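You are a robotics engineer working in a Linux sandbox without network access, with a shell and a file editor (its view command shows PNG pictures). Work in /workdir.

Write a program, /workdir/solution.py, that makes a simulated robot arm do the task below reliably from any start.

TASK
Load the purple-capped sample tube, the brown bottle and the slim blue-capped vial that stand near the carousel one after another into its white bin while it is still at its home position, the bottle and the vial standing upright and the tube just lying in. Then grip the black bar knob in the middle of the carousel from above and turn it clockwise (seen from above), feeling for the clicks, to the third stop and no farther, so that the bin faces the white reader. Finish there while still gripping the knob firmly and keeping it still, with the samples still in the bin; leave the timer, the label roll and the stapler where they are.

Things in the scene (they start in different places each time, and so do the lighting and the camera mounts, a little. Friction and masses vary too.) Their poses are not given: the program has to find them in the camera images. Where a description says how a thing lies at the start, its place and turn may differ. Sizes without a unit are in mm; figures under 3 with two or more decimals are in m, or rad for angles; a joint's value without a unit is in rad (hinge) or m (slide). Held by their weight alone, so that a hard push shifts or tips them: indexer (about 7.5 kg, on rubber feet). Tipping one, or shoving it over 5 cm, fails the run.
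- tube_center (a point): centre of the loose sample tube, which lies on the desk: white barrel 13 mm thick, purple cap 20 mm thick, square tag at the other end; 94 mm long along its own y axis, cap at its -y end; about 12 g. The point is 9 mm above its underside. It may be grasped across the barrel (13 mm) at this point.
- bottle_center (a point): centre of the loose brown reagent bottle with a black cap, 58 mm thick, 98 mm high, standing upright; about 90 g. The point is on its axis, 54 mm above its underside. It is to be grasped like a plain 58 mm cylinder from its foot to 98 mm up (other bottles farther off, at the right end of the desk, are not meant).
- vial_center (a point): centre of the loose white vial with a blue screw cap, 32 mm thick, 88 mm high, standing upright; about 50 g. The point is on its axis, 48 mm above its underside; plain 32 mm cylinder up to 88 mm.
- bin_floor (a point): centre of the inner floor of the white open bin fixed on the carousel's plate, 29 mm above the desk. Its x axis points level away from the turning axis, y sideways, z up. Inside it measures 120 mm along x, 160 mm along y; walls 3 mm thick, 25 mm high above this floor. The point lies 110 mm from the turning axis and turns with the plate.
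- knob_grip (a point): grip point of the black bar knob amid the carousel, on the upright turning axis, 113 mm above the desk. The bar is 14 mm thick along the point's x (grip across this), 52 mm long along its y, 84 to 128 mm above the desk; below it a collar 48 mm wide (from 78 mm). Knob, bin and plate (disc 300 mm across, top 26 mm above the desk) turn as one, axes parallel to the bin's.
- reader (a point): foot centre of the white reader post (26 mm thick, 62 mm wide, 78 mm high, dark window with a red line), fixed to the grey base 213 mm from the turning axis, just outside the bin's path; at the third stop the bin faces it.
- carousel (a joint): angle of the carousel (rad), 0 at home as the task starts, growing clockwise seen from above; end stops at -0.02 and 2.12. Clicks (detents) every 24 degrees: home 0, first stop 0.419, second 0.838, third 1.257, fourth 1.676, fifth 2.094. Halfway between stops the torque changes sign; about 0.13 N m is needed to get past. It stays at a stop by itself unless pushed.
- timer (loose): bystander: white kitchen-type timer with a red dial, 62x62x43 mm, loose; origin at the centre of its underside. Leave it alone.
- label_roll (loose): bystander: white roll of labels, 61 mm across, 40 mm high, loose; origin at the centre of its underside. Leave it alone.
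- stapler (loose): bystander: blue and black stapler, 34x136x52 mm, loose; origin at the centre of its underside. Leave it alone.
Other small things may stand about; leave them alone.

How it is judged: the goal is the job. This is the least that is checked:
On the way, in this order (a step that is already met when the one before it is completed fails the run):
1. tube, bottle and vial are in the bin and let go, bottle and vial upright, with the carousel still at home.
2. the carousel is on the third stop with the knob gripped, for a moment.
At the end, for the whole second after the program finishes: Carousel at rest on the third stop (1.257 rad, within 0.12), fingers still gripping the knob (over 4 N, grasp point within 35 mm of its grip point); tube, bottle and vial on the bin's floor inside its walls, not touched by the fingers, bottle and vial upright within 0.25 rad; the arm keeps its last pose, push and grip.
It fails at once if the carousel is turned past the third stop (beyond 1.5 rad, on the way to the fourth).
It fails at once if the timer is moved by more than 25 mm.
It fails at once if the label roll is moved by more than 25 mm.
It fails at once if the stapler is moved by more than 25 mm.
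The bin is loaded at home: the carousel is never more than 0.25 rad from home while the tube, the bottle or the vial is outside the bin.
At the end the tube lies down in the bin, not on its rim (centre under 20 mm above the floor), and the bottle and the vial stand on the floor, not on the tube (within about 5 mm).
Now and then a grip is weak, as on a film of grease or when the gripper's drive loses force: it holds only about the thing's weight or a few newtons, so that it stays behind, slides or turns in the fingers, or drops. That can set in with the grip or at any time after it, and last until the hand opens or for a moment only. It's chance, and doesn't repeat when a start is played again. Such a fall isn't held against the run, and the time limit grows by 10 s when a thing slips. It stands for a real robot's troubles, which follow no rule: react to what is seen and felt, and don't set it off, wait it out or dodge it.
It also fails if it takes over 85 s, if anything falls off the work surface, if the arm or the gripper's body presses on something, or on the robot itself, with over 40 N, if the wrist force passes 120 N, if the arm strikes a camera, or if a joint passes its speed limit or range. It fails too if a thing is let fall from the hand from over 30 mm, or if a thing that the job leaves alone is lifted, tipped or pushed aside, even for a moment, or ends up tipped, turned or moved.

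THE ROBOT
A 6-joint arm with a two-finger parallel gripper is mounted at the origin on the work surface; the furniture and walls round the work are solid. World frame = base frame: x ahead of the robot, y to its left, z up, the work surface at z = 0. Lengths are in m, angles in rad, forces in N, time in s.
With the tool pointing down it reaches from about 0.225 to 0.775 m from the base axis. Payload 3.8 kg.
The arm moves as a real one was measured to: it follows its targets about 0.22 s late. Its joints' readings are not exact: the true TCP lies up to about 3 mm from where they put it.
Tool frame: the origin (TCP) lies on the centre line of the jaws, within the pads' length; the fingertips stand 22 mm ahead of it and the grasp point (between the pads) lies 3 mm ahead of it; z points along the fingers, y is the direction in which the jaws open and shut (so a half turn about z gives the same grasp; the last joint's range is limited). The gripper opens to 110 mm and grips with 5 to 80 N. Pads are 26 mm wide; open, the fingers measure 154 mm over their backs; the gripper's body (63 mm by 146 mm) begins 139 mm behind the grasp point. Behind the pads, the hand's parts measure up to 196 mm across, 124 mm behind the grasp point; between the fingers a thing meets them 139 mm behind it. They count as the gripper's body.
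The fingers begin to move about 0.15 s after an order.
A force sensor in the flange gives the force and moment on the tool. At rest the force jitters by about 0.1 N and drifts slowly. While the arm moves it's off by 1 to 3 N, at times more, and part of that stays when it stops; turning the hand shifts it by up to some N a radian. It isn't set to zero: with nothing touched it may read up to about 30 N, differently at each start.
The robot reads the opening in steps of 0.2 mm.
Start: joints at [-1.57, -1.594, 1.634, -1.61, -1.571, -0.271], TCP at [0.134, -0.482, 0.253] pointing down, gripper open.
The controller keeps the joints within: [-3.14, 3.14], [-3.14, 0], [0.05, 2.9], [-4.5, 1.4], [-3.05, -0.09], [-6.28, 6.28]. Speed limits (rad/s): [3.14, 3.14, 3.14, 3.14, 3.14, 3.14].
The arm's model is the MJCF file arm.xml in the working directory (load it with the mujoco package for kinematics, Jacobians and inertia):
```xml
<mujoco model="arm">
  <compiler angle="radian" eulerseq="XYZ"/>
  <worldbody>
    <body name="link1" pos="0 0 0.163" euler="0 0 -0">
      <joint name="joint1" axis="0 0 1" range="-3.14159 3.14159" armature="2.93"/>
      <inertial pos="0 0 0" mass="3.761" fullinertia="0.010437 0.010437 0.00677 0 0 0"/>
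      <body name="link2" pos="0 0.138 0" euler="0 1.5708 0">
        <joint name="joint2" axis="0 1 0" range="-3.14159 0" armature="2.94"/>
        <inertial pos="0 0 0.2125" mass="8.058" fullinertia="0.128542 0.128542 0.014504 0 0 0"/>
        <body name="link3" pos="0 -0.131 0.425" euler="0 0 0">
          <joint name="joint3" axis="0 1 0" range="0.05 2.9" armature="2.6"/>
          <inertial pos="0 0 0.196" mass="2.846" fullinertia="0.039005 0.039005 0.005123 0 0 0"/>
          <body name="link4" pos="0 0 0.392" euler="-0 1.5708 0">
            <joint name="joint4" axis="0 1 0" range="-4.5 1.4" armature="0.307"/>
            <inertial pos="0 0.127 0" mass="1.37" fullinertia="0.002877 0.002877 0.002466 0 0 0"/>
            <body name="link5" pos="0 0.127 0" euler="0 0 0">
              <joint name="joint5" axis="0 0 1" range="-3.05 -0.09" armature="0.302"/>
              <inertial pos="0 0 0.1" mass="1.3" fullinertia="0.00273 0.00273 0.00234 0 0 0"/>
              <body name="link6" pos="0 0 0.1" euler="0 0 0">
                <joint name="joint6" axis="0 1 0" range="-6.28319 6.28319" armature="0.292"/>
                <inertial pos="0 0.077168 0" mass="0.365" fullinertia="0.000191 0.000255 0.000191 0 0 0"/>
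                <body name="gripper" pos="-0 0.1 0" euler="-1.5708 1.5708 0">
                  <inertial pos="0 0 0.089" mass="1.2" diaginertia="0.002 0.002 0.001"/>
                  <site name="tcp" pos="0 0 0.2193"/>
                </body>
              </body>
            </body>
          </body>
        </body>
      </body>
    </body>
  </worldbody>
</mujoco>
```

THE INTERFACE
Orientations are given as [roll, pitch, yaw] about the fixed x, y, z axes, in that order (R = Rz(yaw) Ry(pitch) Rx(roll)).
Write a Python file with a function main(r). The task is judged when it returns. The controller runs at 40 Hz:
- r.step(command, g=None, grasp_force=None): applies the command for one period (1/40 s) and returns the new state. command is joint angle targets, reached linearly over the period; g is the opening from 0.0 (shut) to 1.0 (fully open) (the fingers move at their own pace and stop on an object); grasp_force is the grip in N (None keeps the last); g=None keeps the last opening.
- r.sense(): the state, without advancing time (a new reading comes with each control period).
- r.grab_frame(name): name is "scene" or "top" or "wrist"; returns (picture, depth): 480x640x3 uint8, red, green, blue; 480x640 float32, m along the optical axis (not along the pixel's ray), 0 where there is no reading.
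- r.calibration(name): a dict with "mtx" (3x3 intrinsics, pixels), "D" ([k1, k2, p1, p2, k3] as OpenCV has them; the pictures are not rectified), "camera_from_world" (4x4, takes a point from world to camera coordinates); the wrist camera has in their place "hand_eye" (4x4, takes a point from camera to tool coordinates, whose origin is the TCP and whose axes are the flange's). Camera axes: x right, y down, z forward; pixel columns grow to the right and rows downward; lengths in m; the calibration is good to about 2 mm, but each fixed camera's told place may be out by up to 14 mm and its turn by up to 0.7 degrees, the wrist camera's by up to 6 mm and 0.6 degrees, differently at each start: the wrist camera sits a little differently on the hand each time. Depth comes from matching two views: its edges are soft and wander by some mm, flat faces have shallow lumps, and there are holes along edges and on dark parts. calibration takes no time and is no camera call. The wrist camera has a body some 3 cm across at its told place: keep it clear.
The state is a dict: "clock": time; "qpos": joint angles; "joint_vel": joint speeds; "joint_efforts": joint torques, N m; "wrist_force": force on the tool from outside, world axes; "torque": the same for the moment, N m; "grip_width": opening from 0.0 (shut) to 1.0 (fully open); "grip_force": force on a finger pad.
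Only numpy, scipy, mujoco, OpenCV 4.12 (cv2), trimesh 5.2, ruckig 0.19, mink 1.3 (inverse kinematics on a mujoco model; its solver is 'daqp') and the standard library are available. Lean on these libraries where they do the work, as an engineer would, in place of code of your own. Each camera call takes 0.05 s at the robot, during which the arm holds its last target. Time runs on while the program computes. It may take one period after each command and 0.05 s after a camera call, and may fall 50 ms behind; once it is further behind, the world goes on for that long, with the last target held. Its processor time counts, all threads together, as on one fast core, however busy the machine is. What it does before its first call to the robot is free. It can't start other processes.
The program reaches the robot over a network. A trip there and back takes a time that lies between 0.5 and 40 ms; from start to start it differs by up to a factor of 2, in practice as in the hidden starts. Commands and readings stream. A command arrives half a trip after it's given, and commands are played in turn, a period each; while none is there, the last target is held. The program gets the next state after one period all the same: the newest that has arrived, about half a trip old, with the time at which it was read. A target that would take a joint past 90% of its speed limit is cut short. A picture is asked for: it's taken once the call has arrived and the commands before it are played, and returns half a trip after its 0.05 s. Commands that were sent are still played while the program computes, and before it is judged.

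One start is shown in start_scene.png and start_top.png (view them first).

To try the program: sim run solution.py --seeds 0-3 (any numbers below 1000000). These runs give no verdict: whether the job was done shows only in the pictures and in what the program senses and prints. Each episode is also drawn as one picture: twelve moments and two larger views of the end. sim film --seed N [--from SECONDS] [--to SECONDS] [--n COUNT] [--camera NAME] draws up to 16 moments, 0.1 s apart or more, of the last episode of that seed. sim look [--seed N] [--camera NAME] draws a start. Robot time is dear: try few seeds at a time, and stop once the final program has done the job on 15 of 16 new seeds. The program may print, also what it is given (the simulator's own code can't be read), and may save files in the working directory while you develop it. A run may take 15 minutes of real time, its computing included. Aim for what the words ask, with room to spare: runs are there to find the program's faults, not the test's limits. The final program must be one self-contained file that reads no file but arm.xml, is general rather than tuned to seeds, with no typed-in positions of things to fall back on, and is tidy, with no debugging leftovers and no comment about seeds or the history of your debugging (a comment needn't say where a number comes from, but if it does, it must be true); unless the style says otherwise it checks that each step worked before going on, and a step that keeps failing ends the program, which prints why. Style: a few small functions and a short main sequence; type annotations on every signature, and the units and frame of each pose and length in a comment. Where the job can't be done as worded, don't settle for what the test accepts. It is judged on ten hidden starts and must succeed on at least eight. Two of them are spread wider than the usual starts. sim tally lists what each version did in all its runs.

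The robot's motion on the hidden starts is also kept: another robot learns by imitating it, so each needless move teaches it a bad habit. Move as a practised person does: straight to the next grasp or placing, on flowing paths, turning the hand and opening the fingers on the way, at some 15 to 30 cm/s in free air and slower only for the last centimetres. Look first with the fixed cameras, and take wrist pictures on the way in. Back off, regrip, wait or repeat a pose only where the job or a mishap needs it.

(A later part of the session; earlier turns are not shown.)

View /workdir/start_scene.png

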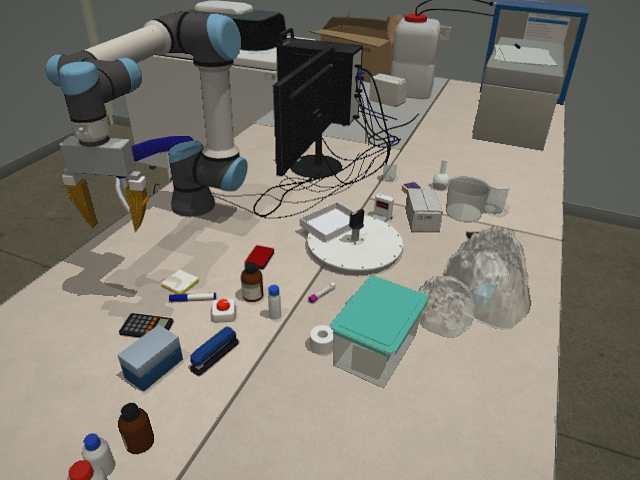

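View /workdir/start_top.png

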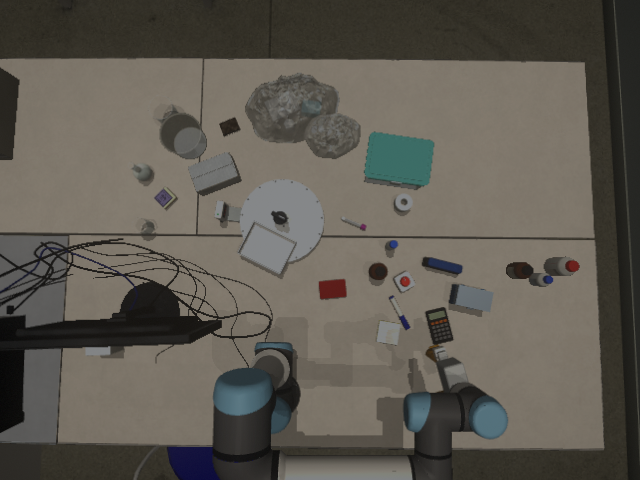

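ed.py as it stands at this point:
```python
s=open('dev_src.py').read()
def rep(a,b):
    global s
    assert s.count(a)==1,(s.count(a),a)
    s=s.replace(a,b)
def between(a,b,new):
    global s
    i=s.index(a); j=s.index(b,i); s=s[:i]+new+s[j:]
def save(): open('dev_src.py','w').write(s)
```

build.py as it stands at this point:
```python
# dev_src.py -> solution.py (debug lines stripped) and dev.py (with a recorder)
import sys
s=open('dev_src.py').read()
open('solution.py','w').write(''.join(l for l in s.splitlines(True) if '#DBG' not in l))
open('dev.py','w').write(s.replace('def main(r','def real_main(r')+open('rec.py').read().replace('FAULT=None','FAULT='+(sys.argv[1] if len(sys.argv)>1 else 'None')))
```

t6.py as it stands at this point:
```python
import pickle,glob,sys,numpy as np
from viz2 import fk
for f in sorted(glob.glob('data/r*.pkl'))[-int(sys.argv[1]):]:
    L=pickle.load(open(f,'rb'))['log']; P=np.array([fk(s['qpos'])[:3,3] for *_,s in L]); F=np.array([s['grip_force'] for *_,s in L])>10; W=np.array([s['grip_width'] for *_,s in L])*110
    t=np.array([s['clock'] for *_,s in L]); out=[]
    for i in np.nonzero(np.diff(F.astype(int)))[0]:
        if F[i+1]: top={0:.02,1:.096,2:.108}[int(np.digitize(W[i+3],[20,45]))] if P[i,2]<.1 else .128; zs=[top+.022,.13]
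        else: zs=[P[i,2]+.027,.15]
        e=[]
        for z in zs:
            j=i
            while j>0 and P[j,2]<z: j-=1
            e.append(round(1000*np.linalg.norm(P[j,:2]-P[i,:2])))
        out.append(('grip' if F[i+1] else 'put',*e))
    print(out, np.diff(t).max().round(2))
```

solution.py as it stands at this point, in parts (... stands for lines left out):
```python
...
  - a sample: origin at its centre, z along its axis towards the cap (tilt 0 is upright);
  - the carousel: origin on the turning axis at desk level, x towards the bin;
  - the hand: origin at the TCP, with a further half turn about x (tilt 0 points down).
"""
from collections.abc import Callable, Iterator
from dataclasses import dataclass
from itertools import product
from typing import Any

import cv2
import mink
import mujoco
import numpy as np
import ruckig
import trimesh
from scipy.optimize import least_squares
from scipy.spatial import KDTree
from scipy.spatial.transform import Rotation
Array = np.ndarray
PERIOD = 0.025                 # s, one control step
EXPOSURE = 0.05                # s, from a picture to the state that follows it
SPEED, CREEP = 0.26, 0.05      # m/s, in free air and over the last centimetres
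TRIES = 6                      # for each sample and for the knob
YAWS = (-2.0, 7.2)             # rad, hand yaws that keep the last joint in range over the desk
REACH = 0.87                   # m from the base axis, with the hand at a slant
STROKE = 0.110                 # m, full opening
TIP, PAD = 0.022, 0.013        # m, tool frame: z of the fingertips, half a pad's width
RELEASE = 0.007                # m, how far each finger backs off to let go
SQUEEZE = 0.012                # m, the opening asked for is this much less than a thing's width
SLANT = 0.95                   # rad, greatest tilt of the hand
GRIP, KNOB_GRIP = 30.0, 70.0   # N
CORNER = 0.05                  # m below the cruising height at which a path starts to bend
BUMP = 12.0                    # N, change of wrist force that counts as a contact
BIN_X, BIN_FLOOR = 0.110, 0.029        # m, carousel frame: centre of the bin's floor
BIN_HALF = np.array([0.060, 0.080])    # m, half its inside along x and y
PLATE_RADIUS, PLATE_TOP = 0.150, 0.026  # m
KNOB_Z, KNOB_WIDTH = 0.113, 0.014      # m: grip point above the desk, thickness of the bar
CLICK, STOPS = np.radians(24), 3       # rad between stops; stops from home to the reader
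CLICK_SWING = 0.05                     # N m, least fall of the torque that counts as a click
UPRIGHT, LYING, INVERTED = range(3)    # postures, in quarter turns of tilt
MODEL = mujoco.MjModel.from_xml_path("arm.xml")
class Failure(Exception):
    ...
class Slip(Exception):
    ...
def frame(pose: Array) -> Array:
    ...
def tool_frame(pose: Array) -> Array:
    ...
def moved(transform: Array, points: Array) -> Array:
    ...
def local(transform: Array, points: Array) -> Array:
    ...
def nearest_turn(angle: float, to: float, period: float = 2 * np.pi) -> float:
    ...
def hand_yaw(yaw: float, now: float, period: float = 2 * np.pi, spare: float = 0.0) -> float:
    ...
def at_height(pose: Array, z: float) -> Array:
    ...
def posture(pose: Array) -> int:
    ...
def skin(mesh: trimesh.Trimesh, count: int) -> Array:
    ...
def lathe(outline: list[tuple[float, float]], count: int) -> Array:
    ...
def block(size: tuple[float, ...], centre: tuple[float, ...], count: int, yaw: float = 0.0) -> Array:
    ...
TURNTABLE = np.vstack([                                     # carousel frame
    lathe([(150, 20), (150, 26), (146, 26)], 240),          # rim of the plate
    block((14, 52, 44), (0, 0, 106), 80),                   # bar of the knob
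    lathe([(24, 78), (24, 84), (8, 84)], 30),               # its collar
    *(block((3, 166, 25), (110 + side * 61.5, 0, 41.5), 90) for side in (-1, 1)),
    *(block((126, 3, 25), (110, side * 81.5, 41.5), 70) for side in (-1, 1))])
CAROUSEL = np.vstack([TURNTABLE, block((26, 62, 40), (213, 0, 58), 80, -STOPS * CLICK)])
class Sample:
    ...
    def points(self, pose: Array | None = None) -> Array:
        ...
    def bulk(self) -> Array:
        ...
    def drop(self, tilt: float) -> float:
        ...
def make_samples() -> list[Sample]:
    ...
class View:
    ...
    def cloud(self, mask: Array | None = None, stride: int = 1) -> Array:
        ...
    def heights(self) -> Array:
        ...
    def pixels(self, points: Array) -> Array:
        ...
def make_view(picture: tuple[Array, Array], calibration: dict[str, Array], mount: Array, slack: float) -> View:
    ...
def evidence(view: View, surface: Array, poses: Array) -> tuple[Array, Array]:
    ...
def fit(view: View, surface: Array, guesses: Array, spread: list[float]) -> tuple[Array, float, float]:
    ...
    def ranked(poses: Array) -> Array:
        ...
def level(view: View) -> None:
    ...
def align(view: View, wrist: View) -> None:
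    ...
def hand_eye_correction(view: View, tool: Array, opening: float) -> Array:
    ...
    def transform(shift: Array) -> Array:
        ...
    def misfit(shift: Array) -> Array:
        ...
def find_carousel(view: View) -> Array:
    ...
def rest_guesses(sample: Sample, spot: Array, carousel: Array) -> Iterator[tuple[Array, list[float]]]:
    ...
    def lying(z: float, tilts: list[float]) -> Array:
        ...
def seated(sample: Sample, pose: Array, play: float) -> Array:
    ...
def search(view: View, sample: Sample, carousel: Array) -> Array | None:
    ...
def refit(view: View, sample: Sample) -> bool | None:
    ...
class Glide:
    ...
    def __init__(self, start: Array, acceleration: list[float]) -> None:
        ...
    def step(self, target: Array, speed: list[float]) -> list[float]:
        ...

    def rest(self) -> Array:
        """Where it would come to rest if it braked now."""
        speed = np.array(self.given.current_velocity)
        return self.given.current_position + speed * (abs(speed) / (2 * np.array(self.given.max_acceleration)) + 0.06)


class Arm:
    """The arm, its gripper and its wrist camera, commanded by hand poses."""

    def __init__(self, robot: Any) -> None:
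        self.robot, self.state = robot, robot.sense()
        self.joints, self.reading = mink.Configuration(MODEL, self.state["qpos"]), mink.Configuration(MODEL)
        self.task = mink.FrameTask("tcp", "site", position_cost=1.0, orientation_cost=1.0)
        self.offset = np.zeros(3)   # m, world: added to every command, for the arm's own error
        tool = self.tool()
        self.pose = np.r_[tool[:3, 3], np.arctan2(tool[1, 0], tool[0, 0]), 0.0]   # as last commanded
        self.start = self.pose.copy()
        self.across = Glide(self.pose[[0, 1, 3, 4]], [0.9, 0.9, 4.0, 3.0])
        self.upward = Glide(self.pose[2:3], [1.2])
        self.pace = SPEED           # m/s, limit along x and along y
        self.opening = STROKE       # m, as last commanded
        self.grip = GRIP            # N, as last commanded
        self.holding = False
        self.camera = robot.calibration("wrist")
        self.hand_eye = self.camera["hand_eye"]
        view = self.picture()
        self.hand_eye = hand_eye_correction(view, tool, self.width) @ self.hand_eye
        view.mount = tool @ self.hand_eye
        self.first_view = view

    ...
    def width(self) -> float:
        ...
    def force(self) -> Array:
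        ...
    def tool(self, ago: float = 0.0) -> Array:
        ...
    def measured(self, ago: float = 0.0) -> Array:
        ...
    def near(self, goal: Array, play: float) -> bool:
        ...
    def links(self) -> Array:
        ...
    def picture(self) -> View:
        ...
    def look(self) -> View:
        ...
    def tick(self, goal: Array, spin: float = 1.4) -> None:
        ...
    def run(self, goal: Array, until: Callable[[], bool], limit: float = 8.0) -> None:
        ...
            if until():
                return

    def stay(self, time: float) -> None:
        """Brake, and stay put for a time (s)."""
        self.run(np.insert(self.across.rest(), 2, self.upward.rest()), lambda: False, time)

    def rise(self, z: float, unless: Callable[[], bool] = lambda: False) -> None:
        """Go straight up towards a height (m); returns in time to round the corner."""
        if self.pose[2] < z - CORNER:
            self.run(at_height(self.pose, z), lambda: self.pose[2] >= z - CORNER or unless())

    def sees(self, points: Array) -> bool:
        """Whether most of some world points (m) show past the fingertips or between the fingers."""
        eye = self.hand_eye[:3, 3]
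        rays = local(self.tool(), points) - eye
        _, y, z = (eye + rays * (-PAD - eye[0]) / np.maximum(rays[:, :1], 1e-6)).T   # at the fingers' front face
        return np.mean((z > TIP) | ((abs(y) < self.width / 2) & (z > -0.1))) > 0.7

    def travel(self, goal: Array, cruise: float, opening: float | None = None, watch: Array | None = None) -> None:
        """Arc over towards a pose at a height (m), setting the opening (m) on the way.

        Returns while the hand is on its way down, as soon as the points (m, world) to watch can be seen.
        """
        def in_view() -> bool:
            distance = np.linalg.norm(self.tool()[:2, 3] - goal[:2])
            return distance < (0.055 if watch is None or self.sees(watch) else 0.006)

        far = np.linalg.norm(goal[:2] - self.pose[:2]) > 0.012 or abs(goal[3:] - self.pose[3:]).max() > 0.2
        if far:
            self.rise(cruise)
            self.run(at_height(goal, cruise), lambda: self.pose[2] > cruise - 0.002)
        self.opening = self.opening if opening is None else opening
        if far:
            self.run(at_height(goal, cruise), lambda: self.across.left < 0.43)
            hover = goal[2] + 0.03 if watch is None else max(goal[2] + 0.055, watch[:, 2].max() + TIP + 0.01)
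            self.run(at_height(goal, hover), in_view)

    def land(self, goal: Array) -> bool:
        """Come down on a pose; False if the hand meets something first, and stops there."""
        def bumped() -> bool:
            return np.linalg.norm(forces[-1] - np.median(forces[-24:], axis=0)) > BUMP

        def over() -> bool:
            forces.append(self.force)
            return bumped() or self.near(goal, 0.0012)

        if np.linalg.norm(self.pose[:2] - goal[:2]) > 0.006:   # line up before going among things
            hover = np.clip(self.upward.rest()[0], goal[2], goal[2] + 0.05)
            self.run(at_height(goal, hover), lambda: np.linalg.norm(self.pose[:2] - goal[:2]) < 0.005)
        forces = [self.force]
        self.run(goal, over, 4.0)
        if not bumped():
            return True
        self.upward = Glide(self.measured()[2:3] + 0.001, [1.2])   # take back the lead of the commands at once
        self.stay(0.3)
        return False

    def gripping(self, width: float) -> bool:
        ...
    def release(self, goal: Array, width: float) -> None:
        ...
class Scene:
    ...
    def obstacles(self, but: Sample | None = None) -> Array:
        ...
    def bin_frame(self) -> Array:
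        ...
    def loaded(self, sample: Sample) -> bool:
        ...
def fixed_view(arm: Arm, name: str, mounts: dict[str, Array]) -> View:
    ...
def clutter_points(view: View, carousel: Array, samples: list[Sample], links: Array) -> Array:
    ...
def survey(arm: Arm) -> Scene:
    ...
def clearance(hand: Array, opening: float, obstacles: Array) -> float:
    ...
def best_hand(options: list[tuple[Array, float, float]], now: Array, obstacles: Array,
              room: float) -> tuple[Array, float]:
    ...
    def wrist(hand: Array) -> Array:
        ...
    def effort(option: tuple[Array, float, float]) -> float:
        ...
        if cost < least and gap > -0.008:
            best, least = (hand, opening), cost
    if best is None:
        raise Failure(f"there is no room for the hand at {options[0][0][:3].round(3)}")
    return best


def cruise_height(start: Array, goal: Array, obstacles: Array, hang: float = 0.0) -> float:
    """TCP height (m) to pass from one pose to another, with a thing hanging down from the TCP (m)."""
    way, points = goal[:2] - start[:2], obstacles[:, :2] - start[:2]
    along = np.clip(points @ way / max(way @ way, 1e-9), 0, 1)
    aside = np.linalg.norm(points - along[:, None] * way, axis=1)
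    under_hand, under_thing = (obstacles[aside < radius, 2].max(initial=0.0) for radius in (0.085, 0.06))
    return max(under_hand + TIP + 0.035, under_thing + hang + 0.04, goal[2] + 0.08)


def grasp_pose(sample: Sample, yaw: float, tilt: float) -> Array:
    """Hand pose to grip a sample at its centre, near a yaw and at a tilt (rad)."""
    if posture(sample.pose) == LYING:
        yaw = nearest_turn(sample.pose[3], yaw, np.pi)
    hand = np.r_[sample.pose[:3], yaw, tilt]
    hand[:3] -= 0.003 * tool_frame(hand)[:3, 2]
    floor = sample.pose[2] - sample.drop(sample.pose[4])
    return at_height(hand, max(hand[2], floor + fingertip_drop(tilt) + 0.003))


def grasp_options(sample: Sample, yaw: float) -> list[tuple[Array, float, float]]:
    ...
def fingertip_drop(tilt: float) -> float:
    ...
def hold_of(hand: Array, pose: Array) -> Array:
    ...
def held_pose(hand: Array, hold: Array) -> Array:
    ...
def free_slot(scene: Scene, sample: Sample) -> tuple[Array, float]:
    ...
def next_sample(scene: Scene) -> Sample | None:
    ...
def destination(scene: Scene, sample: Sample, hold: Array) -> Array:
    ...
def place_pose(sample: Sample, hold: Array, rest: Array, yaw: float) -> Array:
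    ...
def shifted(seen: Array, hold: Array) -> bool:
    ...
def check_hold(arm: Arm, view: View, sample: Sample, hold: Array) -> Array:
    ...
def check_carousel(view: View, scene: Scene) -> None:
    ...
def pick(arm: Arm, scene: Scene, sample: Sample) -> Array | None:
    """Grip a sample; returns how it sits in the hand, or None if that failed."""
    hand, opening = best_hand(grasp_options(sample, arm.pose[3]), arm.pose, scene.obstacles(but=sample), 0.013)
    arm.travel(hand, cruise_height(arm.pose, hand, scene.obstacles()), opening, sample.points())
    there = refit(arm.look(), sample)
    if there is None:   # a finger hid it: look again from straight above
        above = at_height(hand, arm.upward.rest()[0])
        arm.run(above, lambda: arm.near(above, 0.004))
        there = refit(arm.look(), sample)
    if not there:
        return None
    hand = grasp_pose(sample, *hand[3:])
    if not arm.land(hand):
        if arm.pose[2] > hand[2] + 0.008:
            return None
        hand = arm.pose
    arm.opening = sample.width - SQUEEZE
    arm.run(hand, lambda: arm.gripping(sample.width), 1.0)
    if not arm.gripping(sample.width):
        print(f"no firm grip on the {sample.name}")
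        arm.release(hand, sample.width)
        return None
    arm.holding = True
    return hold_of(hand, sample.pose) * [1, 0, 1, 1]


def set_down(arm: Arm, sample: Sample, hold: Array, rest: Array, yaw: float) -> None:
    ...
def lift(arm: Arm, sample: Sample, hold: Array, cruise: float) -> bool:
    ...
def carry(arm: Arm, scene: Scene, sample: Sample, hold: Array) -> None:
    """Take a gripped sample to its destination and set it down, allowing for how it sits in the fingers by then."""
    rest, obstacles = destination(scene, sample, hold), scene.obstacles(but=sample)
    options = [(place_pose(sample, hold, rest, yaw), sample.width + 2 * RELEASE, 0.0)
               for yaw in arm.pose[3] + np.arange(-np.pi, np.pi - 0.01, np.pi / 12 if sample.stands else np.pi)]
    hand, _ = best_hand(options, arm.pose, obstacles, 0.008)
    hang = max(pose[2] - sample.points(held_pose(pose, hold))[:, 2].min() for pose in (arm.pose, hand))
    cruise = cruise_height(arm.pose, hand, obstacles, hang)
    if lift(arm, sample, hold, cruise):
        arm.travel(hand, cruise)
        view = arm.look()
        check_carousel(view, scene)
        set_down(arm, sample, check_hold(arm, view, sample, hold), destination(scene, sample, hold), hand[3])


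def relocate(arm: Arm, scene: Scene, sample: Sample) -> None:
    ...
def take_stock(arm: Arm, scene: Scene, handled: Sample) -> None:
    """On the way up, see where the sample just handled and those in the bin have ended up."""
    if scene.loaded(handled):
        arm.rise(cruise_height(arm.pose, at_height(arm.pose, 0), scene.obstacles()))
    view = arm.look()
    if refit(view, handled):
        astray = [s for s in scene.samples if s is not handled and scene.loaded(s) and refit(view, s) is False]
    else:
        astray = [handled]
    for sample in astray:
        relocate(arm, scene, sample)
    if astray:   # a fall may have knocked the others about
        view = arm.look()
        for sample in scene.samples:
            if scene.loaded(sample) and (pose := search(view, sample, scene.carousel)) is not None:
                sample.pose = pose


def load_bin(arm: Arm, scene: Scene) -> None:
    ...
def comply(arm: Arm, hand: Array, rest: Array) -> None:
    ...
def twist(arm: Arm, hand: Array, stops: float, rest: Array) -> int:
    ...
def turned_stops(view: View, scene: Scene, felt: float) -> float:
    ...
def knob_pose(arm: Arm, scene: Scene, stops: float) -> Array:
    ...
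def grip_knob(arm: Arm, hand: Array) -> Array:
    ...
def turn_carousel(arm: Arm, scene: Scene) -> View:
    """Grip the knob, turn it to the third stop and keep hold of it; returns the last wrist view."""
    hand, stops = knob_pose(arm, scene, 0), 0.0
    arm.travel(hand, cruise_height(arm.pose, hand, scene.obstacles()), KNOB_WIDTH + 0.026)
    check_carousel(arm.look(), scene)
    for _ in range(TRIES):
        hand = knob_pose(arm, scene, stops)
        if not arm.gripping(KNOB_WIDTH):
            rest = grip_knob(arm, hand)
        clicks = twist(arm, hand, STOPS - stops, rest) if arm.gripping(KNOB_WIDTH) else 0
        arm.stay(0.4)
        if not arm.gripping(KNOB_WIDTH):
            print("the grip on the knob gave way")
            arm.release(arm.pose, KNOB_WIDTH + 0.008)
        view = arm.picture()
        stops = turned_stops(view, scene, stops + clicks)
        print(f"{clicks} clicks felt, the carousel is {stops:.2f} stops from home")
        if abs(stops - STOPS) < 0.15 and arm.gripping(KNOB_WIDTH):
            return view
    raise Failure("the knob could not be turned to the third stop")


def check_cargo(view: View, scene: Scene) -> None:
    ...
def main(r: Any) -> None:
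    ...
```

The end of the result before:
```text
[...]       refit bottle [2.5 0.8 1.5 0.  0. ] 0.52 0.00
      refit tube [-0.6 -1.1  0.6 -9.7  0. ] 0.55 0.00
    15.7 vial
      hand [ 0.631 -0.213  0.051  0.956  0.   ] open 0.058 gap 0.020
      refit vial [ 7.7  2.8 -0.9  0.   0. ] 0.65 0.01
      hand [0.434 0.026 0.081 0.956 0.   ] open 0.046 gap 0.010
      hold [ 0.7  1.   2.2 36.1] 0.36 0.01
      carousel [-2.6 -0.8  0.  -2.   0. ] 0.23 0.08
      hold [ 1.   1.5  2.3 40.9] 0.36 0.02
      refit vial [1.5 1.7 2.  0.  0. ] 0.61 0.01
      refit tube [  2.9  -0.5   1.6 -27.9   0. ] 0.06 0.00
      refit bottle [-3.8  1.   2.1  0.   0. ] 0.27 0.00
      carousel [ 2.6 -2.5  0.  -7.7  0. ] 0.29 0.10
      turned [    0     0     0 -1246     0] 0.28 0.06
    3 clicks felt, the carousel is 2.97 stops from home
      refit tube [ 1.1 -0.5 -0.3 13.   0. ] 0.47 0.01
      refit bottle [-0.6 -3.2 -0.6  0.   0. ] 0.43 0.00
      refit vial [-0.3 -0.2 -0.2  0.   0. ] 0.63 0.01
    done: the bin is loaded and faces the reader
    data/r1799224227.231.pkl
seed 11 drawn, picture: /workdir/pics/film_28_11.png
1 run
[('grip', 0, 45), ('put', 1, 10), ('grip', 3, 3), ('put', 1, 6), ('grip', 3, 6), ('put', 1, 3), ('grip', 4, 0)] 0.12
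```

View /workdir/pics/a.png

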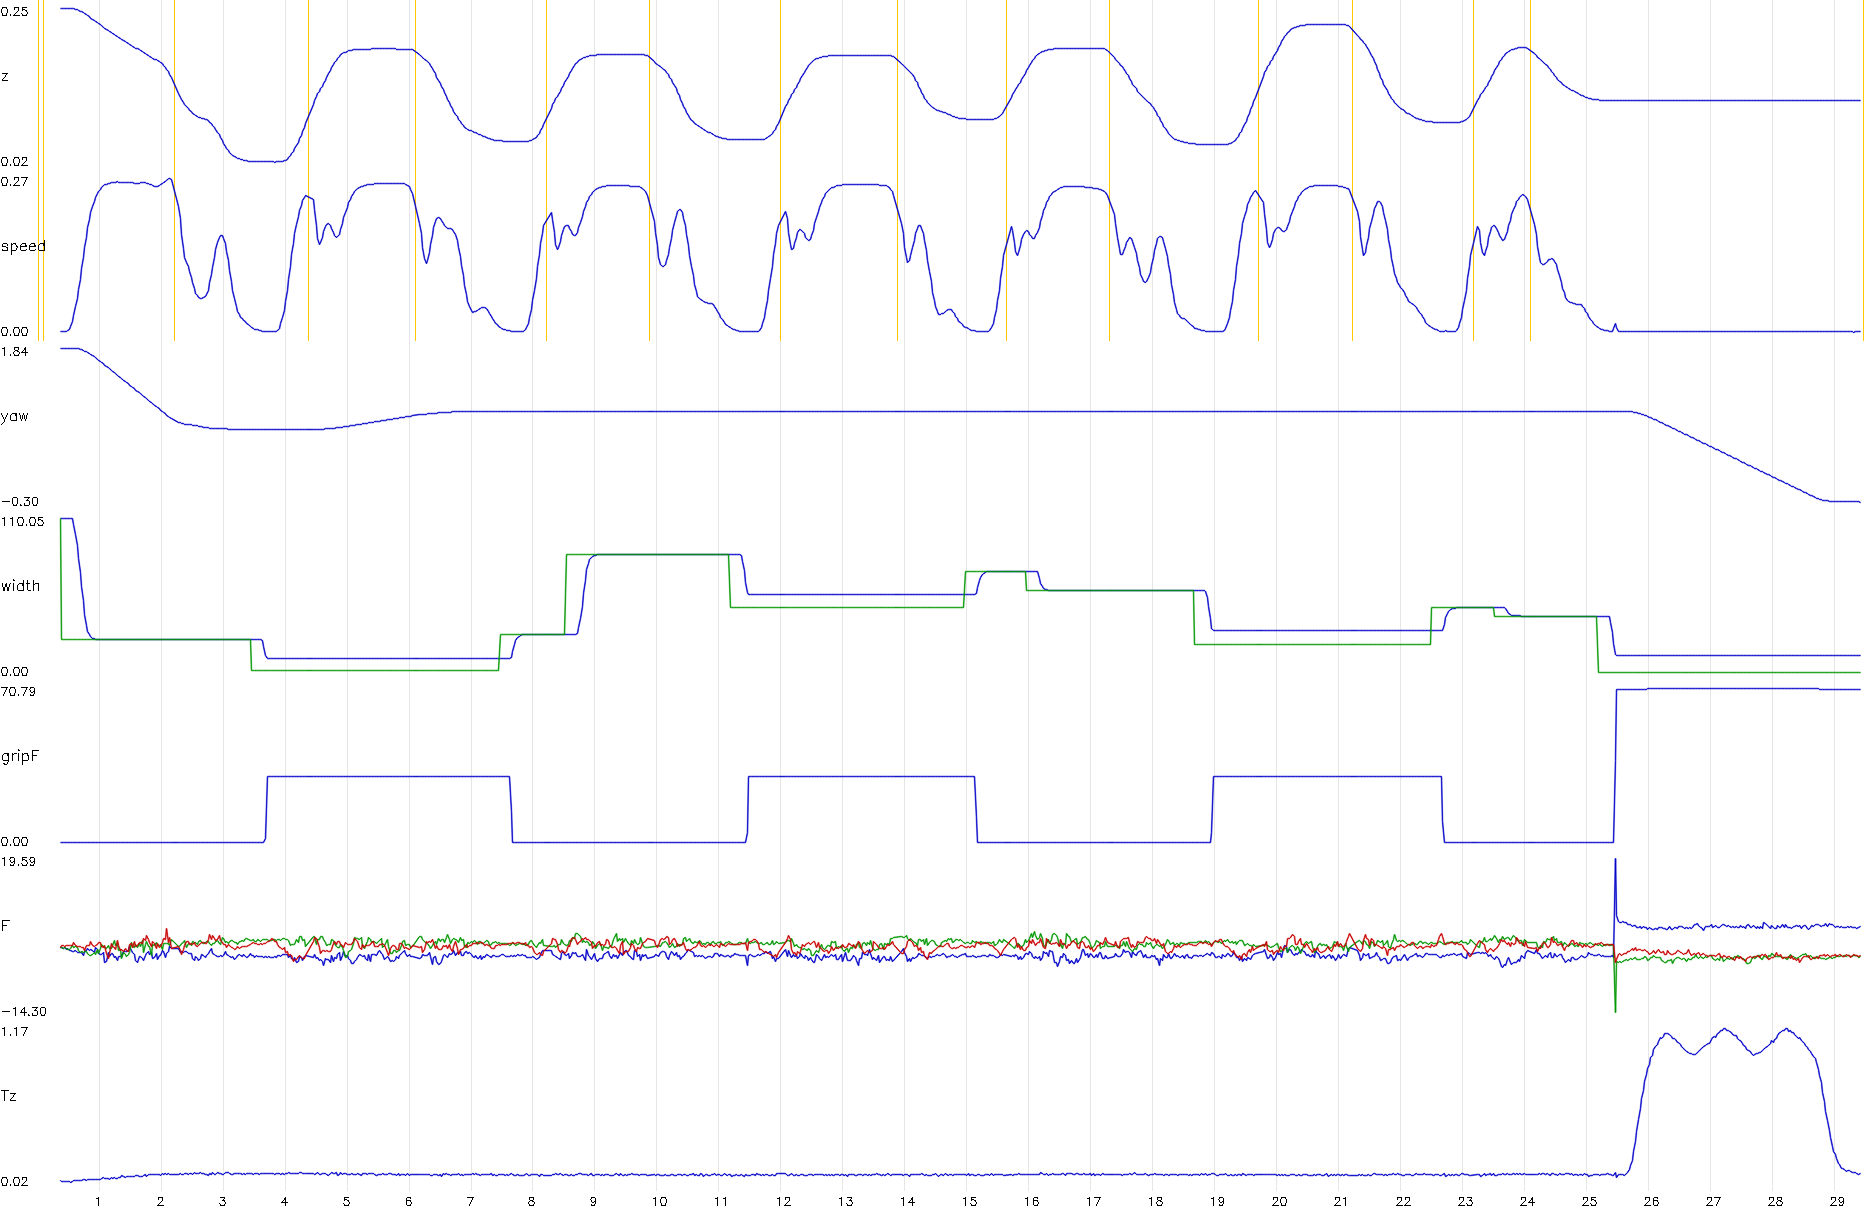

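```bash
cd /workdir; python - <<'E'
from ed import *
between("CORNER = ","BUMP =","")
between("    def rise(","    def sees(",'''    def rise(self, z: float, unless: Callable[[], bool] = lambda: False) -> None:
        """Go straight up towards a height (m); returns in time to round the corner."""
        def high() -> bool:
            return self.upward.rest()[0] > z - 0.008

        if not high():
            self.run(at_height(self.pose, z), lambda: high() or unless())

''')
rep('''    def travel(self, goal: Array, cruise: float, opening: float | None = None, watch: Array | None = None) -> None:
        """Arc over towards a pose at a height (m), setting the opening (m) on the way.
''','''    def travel(self, goal: Array, route: Route, opening: float | None = None, watch: Array | None = None) -> None:
        """Arc over towards a pose, setting the opening (m) on the way.
''')
between("        far = np.linalg.norm(goal[:2]","    def land(",'''        far = np.linalg.norm(goal[:2] - self.pose[:2]) > 0.012 or abs(goal[3:] - self.pose[3:]).max() > 0.2
        if far:
            self.rise(route.cruise)
            self.run(at_height(goal, route.cruise), lambda: self.pose[2] > route.cruise - 0.002)
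        self.opening, self.hover = opening or self.opening, route.hover
        if far:
            self.run(at_height(goal, route.cruise), lambda: self.across.left < 0.43)
            self.run(at_height(goal, route.hover), in_view)

''')
rep("hover = np.clip(self.upward.rest()[0], goal[2], goal[2] + 0.05)","hover = max(goal[2], min(self.hover, self.upward.rest()[0]))")
rep("        self.holding = False\n","        self.hover = 0.0            # m, from the last route\n        self.holding = False\n")
rep('''class Arm:''','''class Route(NamedTuple):
    cruise: float   # m, TCP height on the way
    hover: float    # m, TCP height to stay above until lined up with the goal


class Arm:''')
rep("from typing import Any","from typing import Any, NamedTuple")
between("def cruise_height(","def grasp_pose(",'''def plan_route(start: Array, goal: Array, obstacles: Array, hang: float = 0.0) -> Route:
    """Heights to pass from one hand pose to another, with a thing hanging some way (m) below the TCP."""
    back, points = start[:2] - goal[:2], obstacles[:, :2] - goal[:2]
    length = max(np.linalg.norm(back), 1e-6)

    def tallest(stretch: float, radius: float) -> float:
        along = np.clip(points @ back / length, 0, min(stretch, length))
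        return obstacles[np.linalg.norm(points - np.outer(along, back / length), axis=1) < radius, 2].max(initial=0.0)

    return Route(max(tallest(length, 0.085) + TIP + 0.035, tallest(length, 0.06) + hang + 0.04, goal[2] + 0.08),
                 max(tallest(0.06, 0.05) + max(TIP, hang) + 0.008, goal[2] + 0.045))


''')
rep("arm.travel(hand, cruise_height(arm.pose, hand, scene.obstacles()), opening","arm.travel(hand, plan_route(arm.pose, hand, scene.obstacles()), opening")
rep("arm.travel(hand, cruise_height(arm.pose, hand, scene.obstacles()), KNOB","arm.travel(hand, plan_route(arm.pose, hand, scene.obstacles()), KNOB")
rep('''    cruise = cruise_height(arm.pose, hand, obstacles, hang)
    if lift(arm, sample, hold, cruise):
        arm.travel(hand, cruise)''','''    route = plan_route(arm.pose, hand, obstacles, hang)
    if lift(arm, sample, hold, route.cruise):
        arm.travel(hand, route)''')
rep("cruise_height(arm.pose, at_height(arm.pose, 0), scene.obstacles())","plan_route(arm.pose, at_height(arm.pose, 0), scene.obstacles()).cruise")
save()
E
cat >> rec.py <<'E'
E
python build.py "many(drop(.058,1.0),drop(.030,1.0))"; sim run dev.py --seeds 14-15 | grep -v "^      \(swing\|grip\)"; python plot.py; python t6.py 2
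```

```text
seed 14: stopped at 30.91 s: the program stopped with an error, or used up its computing time (30.91 s, 0.56 s of it while the program computed)
  peaks (forces smoothed over 0.04 s; joint_speed as a share of its limit): {'wrist_N': 2.41, 'joint_speed': 0.42}
  printed:
    Traceback (most recent call last):
      File "/workdir/dev.py", line 1032, in main
        pickle.dump({'log':R.log,'pics':R.pics,'cal':{n:r.calibration(n) for n in ('top','scene','wrist')}},open(name,'wb'))
        ~~~~~~~~~~~^^^^^^^^^^^^^^^^^^^^^^^^^^^^^^^^^^^^^^^^^^^^^^^^^^^^^^^^^^^^^^^^^^^^^^^^^^^^^^^^^^^^^^^^^^^^^^^^^^^^^^^^^
    OSError: [Errno 27] File too large
      tube [ 0.635 -0.275  0.009  6.225  1.571]
      bottle [ 0.494 -0.449  0.054  0.     0.   ]
      vial [ 0.445 -0.384  0.048  0.     0.   ]
    0.1 tube
      hand [ 0.635 -0.275  0.025  3.083 -0.   ] open 0.039 gap 0.038
      refit tube [ 5.1  0.8 -0.2  8.3  0. ] 0.64 0.00
      hand [ 0.531 -0.019  0.055  4.258  0.   ] open 0.027 gap 0.006
      hold [  0.5   1.3   0.5 -10.4] 0.43 0.00
      carousel [ 7.5  0.3  0.  13.5  0. ] 0.31 0.06
      hold [ 0.3 -0.2  0.5 -7.8] 0.42 0.00
      refit tube [-0.5 -0.8  0.8  8.8  0. ] 0.69 0.00
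    8.5 bottle
      hand [ 0.494 -0.449  0.057  4.533  0.   ] open 0.084 gap 0.026
      refit bottle [4.7 0.3 2.2 0.  0. ] 0.56 0.00
      hand [0.509 0.038 0.087 4.533 0.   ] open 0.072 gap 0.012
      hold [-2.  -0.1 -0.9  1.6] 0.45 0.00
    the bottle slipped from the fingers
      refit bottle [-0.5 -6.5 -2.2  0.   0. ] 0.00 0.00
      relocate [ 0.5778935  -0.34034907  0.02897927  3.29750429  1.57079633]
      relocate [ 0.57589402 -0.33977067  0.02897927  3.19730107  1.57079633]
    15.2 bottle
      hand [ 0.574 -0.34   0.031  3.197  0.68 ] open 0.084 gap 0.030
      refit bottle [ 8.1  2.1 -1.1 18.3  0. ] 0.35 0.16
      refit bottle [ 9.3  0.7 -1.  26.5  0. ] 0.34 0.16
      relocate [ 0.61031047 -0.33604869  0.02897927  0.11221039  1.57079633]
      relocate [ 0.60945757 -0.33601201  0.02897927  0.11411735  1.57079633]
    18.6 bottle
      hand [ 0.609 -0.336  0.032  3.256 -0.   ] open 0.084 gap 0.029
      refit bottle [ 0.4 -0.1 -0.7  1.3  0. ] 0.53 0.00
      hand [ 0.535 -0.306  0.033  3.257  0.   ] open 0.072 gap 0.057
      hold [ 0.9 -0.4  0.9 18.5] 0.49 0.00
      carousel [-1.   0.1  0.  13.9  0. ] 0.09 0.00
      hold [ 0.4 -0.8  0.9 17.8] 0.49 0.00
      refit bottle [-0.1  0.2  1.8  4.   0. ] 0.58 0.00
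      refit tube [ 1.6 -2.3 -0.2 -8.1  0. ] 0.00 0.00
    23.0 bottle
      hand [ 0.535 -0.306  0.032  3.261 -0.   ] open 0.084 gap 0.050
      refit bottle [-0.3  0.   1.8  4.   0. ] 0.57 0.00
      hand [ 0.535 -0.306  0.033  3.265  0.   ] open 0.072 gap 0.056
      hold [ 0.1 -0.6 -1.7 15. ] 0.50 0.00
      carousel [ -0.3   0.1   0.  -17.8   0. ] 0.06 0.00
      hold [ 0.4 -0.4 -1.7 16.2] 0.50 0.00
      refit bottle [-0.1  0.1  1.9 -5.2  0. ] 0.59 0.00
      refit tube [ 1.6 -2.3 -0.2 -8.1  0. ] 0.00 0.00
    25.7 bottle
      hand [ 0.534 -0.306  0.032  3.26  -0.   ] open 0.084 gap 0.050
      refit bottle [-0.3  0.1  1.8  4.8  0. ] 0.58 0.01
      hand [ 0.534 -0.306  0.033  3.265  0.   ] open 0.072 gap 0.056
      hold [ 0.4 -0.6 -1.9 19.1] 0.50 0.00
      carousel [ -0.2   0.4   0.  -29.6   0. ] 0.06 0.00
      hold [-0.5 -0.6 -1.9 13.4] 0.49 0.00
      refit bottle [-0.4  0.1  1.9 -0.7  0. ] 0.58 0.00
      refit tube [ 1.6 -2.3 -0.2 -8.1  0. ] 0.00 0.00
    28.3 bottle
      hand [ 0.534 -0.306  0.032  3.264 -0.   ] open 0.084 gap 0.050
      refit bottle [ 0.3 -0.3  1.8 -2.9  0. ] 0.58 0.00
      hand [ 0.534 -0.306  0.033  3.261  0.   ] open 0.072 gap 0.056
      hold [-0.2 -0.9 -1.8 13.4] 0.49 0.00
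      carousel [ -0.4   0.5   0.  -19.6   0. ] 0.06 0.00
      hold [ 0.6 -0.4 -2.  18. ] 0.49 0.00
      refit bottle [-0.1  0.2  1.9  9.3  0. ] 0.58 0.00
      refit tube [ 1.6 -2.3 -0.2 -8.1  0. ] 0.00 0.00
    stopped: the bottle could not be loaded in 6 tries
    data/r1799224491.167.pkl
seed 15: stopped at 32.89 s: the program stopped with an error, or used up its computing time (32.89 s, 0.78 s of it while the program computed)
  peaks (forces smoothed over 0.04 s; joint_speed as a share of its limit): {'wrist_N': 2.37, 'joint_speed': 0.6}
  printed:
    Traceback (most recent call last):
      File "/workdir/dev.py", line 1032, in main
        pickle.dump({'log':R.log,'pics':R.pics,'cal':{n:r.calibration(n) for n in ('top','scene','wrist')}},open(name,'wb'))
        ~~~~~~~~~~~^^^^^^^^^^^^^^^^^^^^^^^^^^^^^^^^^^^^^^^^^^^^^^^^^^^^^^^^^^^^^^^^^^^^^^^^^^^^^^^^^^^^^^^^^^^^^^^^^^^^^^^^^
    OSError: [Errno 27] File too large
      tube [ 0.61  -0.339  0.009  0.417  1.571]
      bottle [ 0.498 -0.403  0.054  0.     0.   ]
      vial [ 0.443 -0.465  0.048  0.     0.   ]
    0.1 tube
      hand [ 0.61  -0.339  0.025  0.417  0.   ] open 0.039 gap 0.027
      refit tube [ 6.3  0.1 -0.8  2.3  0. ] 0.62 0.01
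      hand [ 0.499 -0.022  0.055  0.945  0.   ] open 0.027 gap 0.006
      hold [-1.7  0.9  1.3 -5.7] 0.31 0.00
      carousel [ 4.1  1.7  0.  24.5  0. ] 0.22 0.06
      hold [-2.8  0.6  1.  -2.8] 0.32 0.01
      refit tube [-0.  -1.3  1.1 -7.8  0. ] 0.64 0.00
    8.9 bottle
      hand [ 0.498 -0.403  0.057  0.97   0.   ] open 0.084 gap 0.032
      refit bottle [3.6 1.  1.3 0.  0. ] 0.57 0.00
      hand [0.483 0.04  0.087 0.97  0.   ] open 0.072 gap 0.012
      hold [ 0.6  0.4 -0.4 -6. ] 0.43 0.00
    the bottle slipped from the fingers
      refit bottle [-25.1 -27.   -1.7   0.    0. ] 0.00 0.00
      relocate [ 0.5860453  -0.33904587  0.02897927  2.67833394  1.57079633]
      relocate [ 0.58560136 -0.33946374  0.02897927  2.69515384  1.57079633]
    15.5 bottle
      hand [ 0.584 -0.339  0.031 -0.446 -0.79 ] open 0.084 gap -0.011
      refit bottle [-0.7 -1.5 -1.4 31.2  0. ] 0.43 0.16
      refit bottle [-0.2 -1.9 -1.7  0.6  0. ] 0.42 0.15
      relocate [ 0.58448934 -0.34007315  0.02897927  2.68703789  1.57079633]
      relocate [ 0.58424082 -0.33974805  0.02897927  2.70863558  1.57079633]
    19.6 bottle
      hand [ 0.582 -0.339  0.031 -0.433 -0.79 ] open 0.084 gap -0.004
      refit bottle [ 0.4 -1.8 -1.4 40.2  0. ] 0.41 0.17
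      refit bottle [ 0.4 -2.3 -1.3 22.9  0. ] 0.40 0.16
      relocate [ 0.5849495  -0.3390411   0.02897927  2.67023688  1.57079633]
      relocate [ 0.58432645 -0.34001064  0.02897927  2.71059547  1.57079633]
    22.9 bottle
      hand [ 0.582 -0.339  0.031 -0.431 -0.79 ] open 0.084 gap -0.003
      refit bottle [ 0.2 -1.1 -1.3 23.6  0. ] 0.41 0.17
      refit bottle [ 0.6 -2.  -1.2 19.8  0. ] 0.41 0.17
      relocate [ 0.58471382 -0.33913699  0.02897927  2.68718216  1.57079633]
      relocate [ 0.58410531 -0.33975483  0.02897927  2.69018098  1.57079633]
    26.2 bottle
      hand [ 0.582 -0.339  0.031 -0.451 -0.79 ] open 0.084 gap -0.013
      refit bottle [ 0.7 -1.1 -1.2 40.1  0. ] 0.40 0.17
      refit bottle [ 1.1 -2.3 -1.3 56.6  0. ] 0.41 0.16
      relocate [ 0.58443219 -0.33980334  0.02897927  2.68970778  1.57079633]
      relocate [ 0.58447764 -0.34024581  0.02897927  2.71277607  1.57079633]
    29.6 bottle
      hand [ 0.583 -0.339  0.031 -0.429 -0.79 ] open 0.084 gap -0.002
      refit bottle [ 0.4 -1.1 -1.1 31.8  0. ] 0.41 0.16
      refit bottle [ 0.4 -1.7 -1.2 20.1  0. ] 0.41 0.16
      relocate [ 0.58479065 -0.33888095  0.02897927  2.66688999  1.57079633]
      relocate [ 0.58488357 -0.34052377  0.02897927  2.71030347  1.57079633]
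    stopped: the bottle could not be loaded in 6 tries
    data/r1799224532.514.pkl
seed 14 drawn, picture: /workdir/pics/film_30_14.png
seed 15 drawn, picture: /workdir/pics/film_30_15.png
2 run
Traceback (most recent call last):
  File "/workdir/plot.py", line 4, in <module>
    d=pickle.load(open(f,'rb')); L=d['log']
_pickle.UnpicklingError: pickle data was truncated
Traceback (most recent call last):
  File "/workdir/t6.py", line 4, in <module>
    L=pickle.load(open(f,'rb'))['log']; P=np.array([fk(s['qpos'])[:3,3] for *_,s in L]); F=np.array([s['grip_force'] for *_,s in L])>10; W=np.array([s['grip_width'] for *_,s in L])*110
      ~~~~~~~~~~~^^^^^^^^^^^^^^
_pickle.UnpicklingError: pickle data was truncated
```

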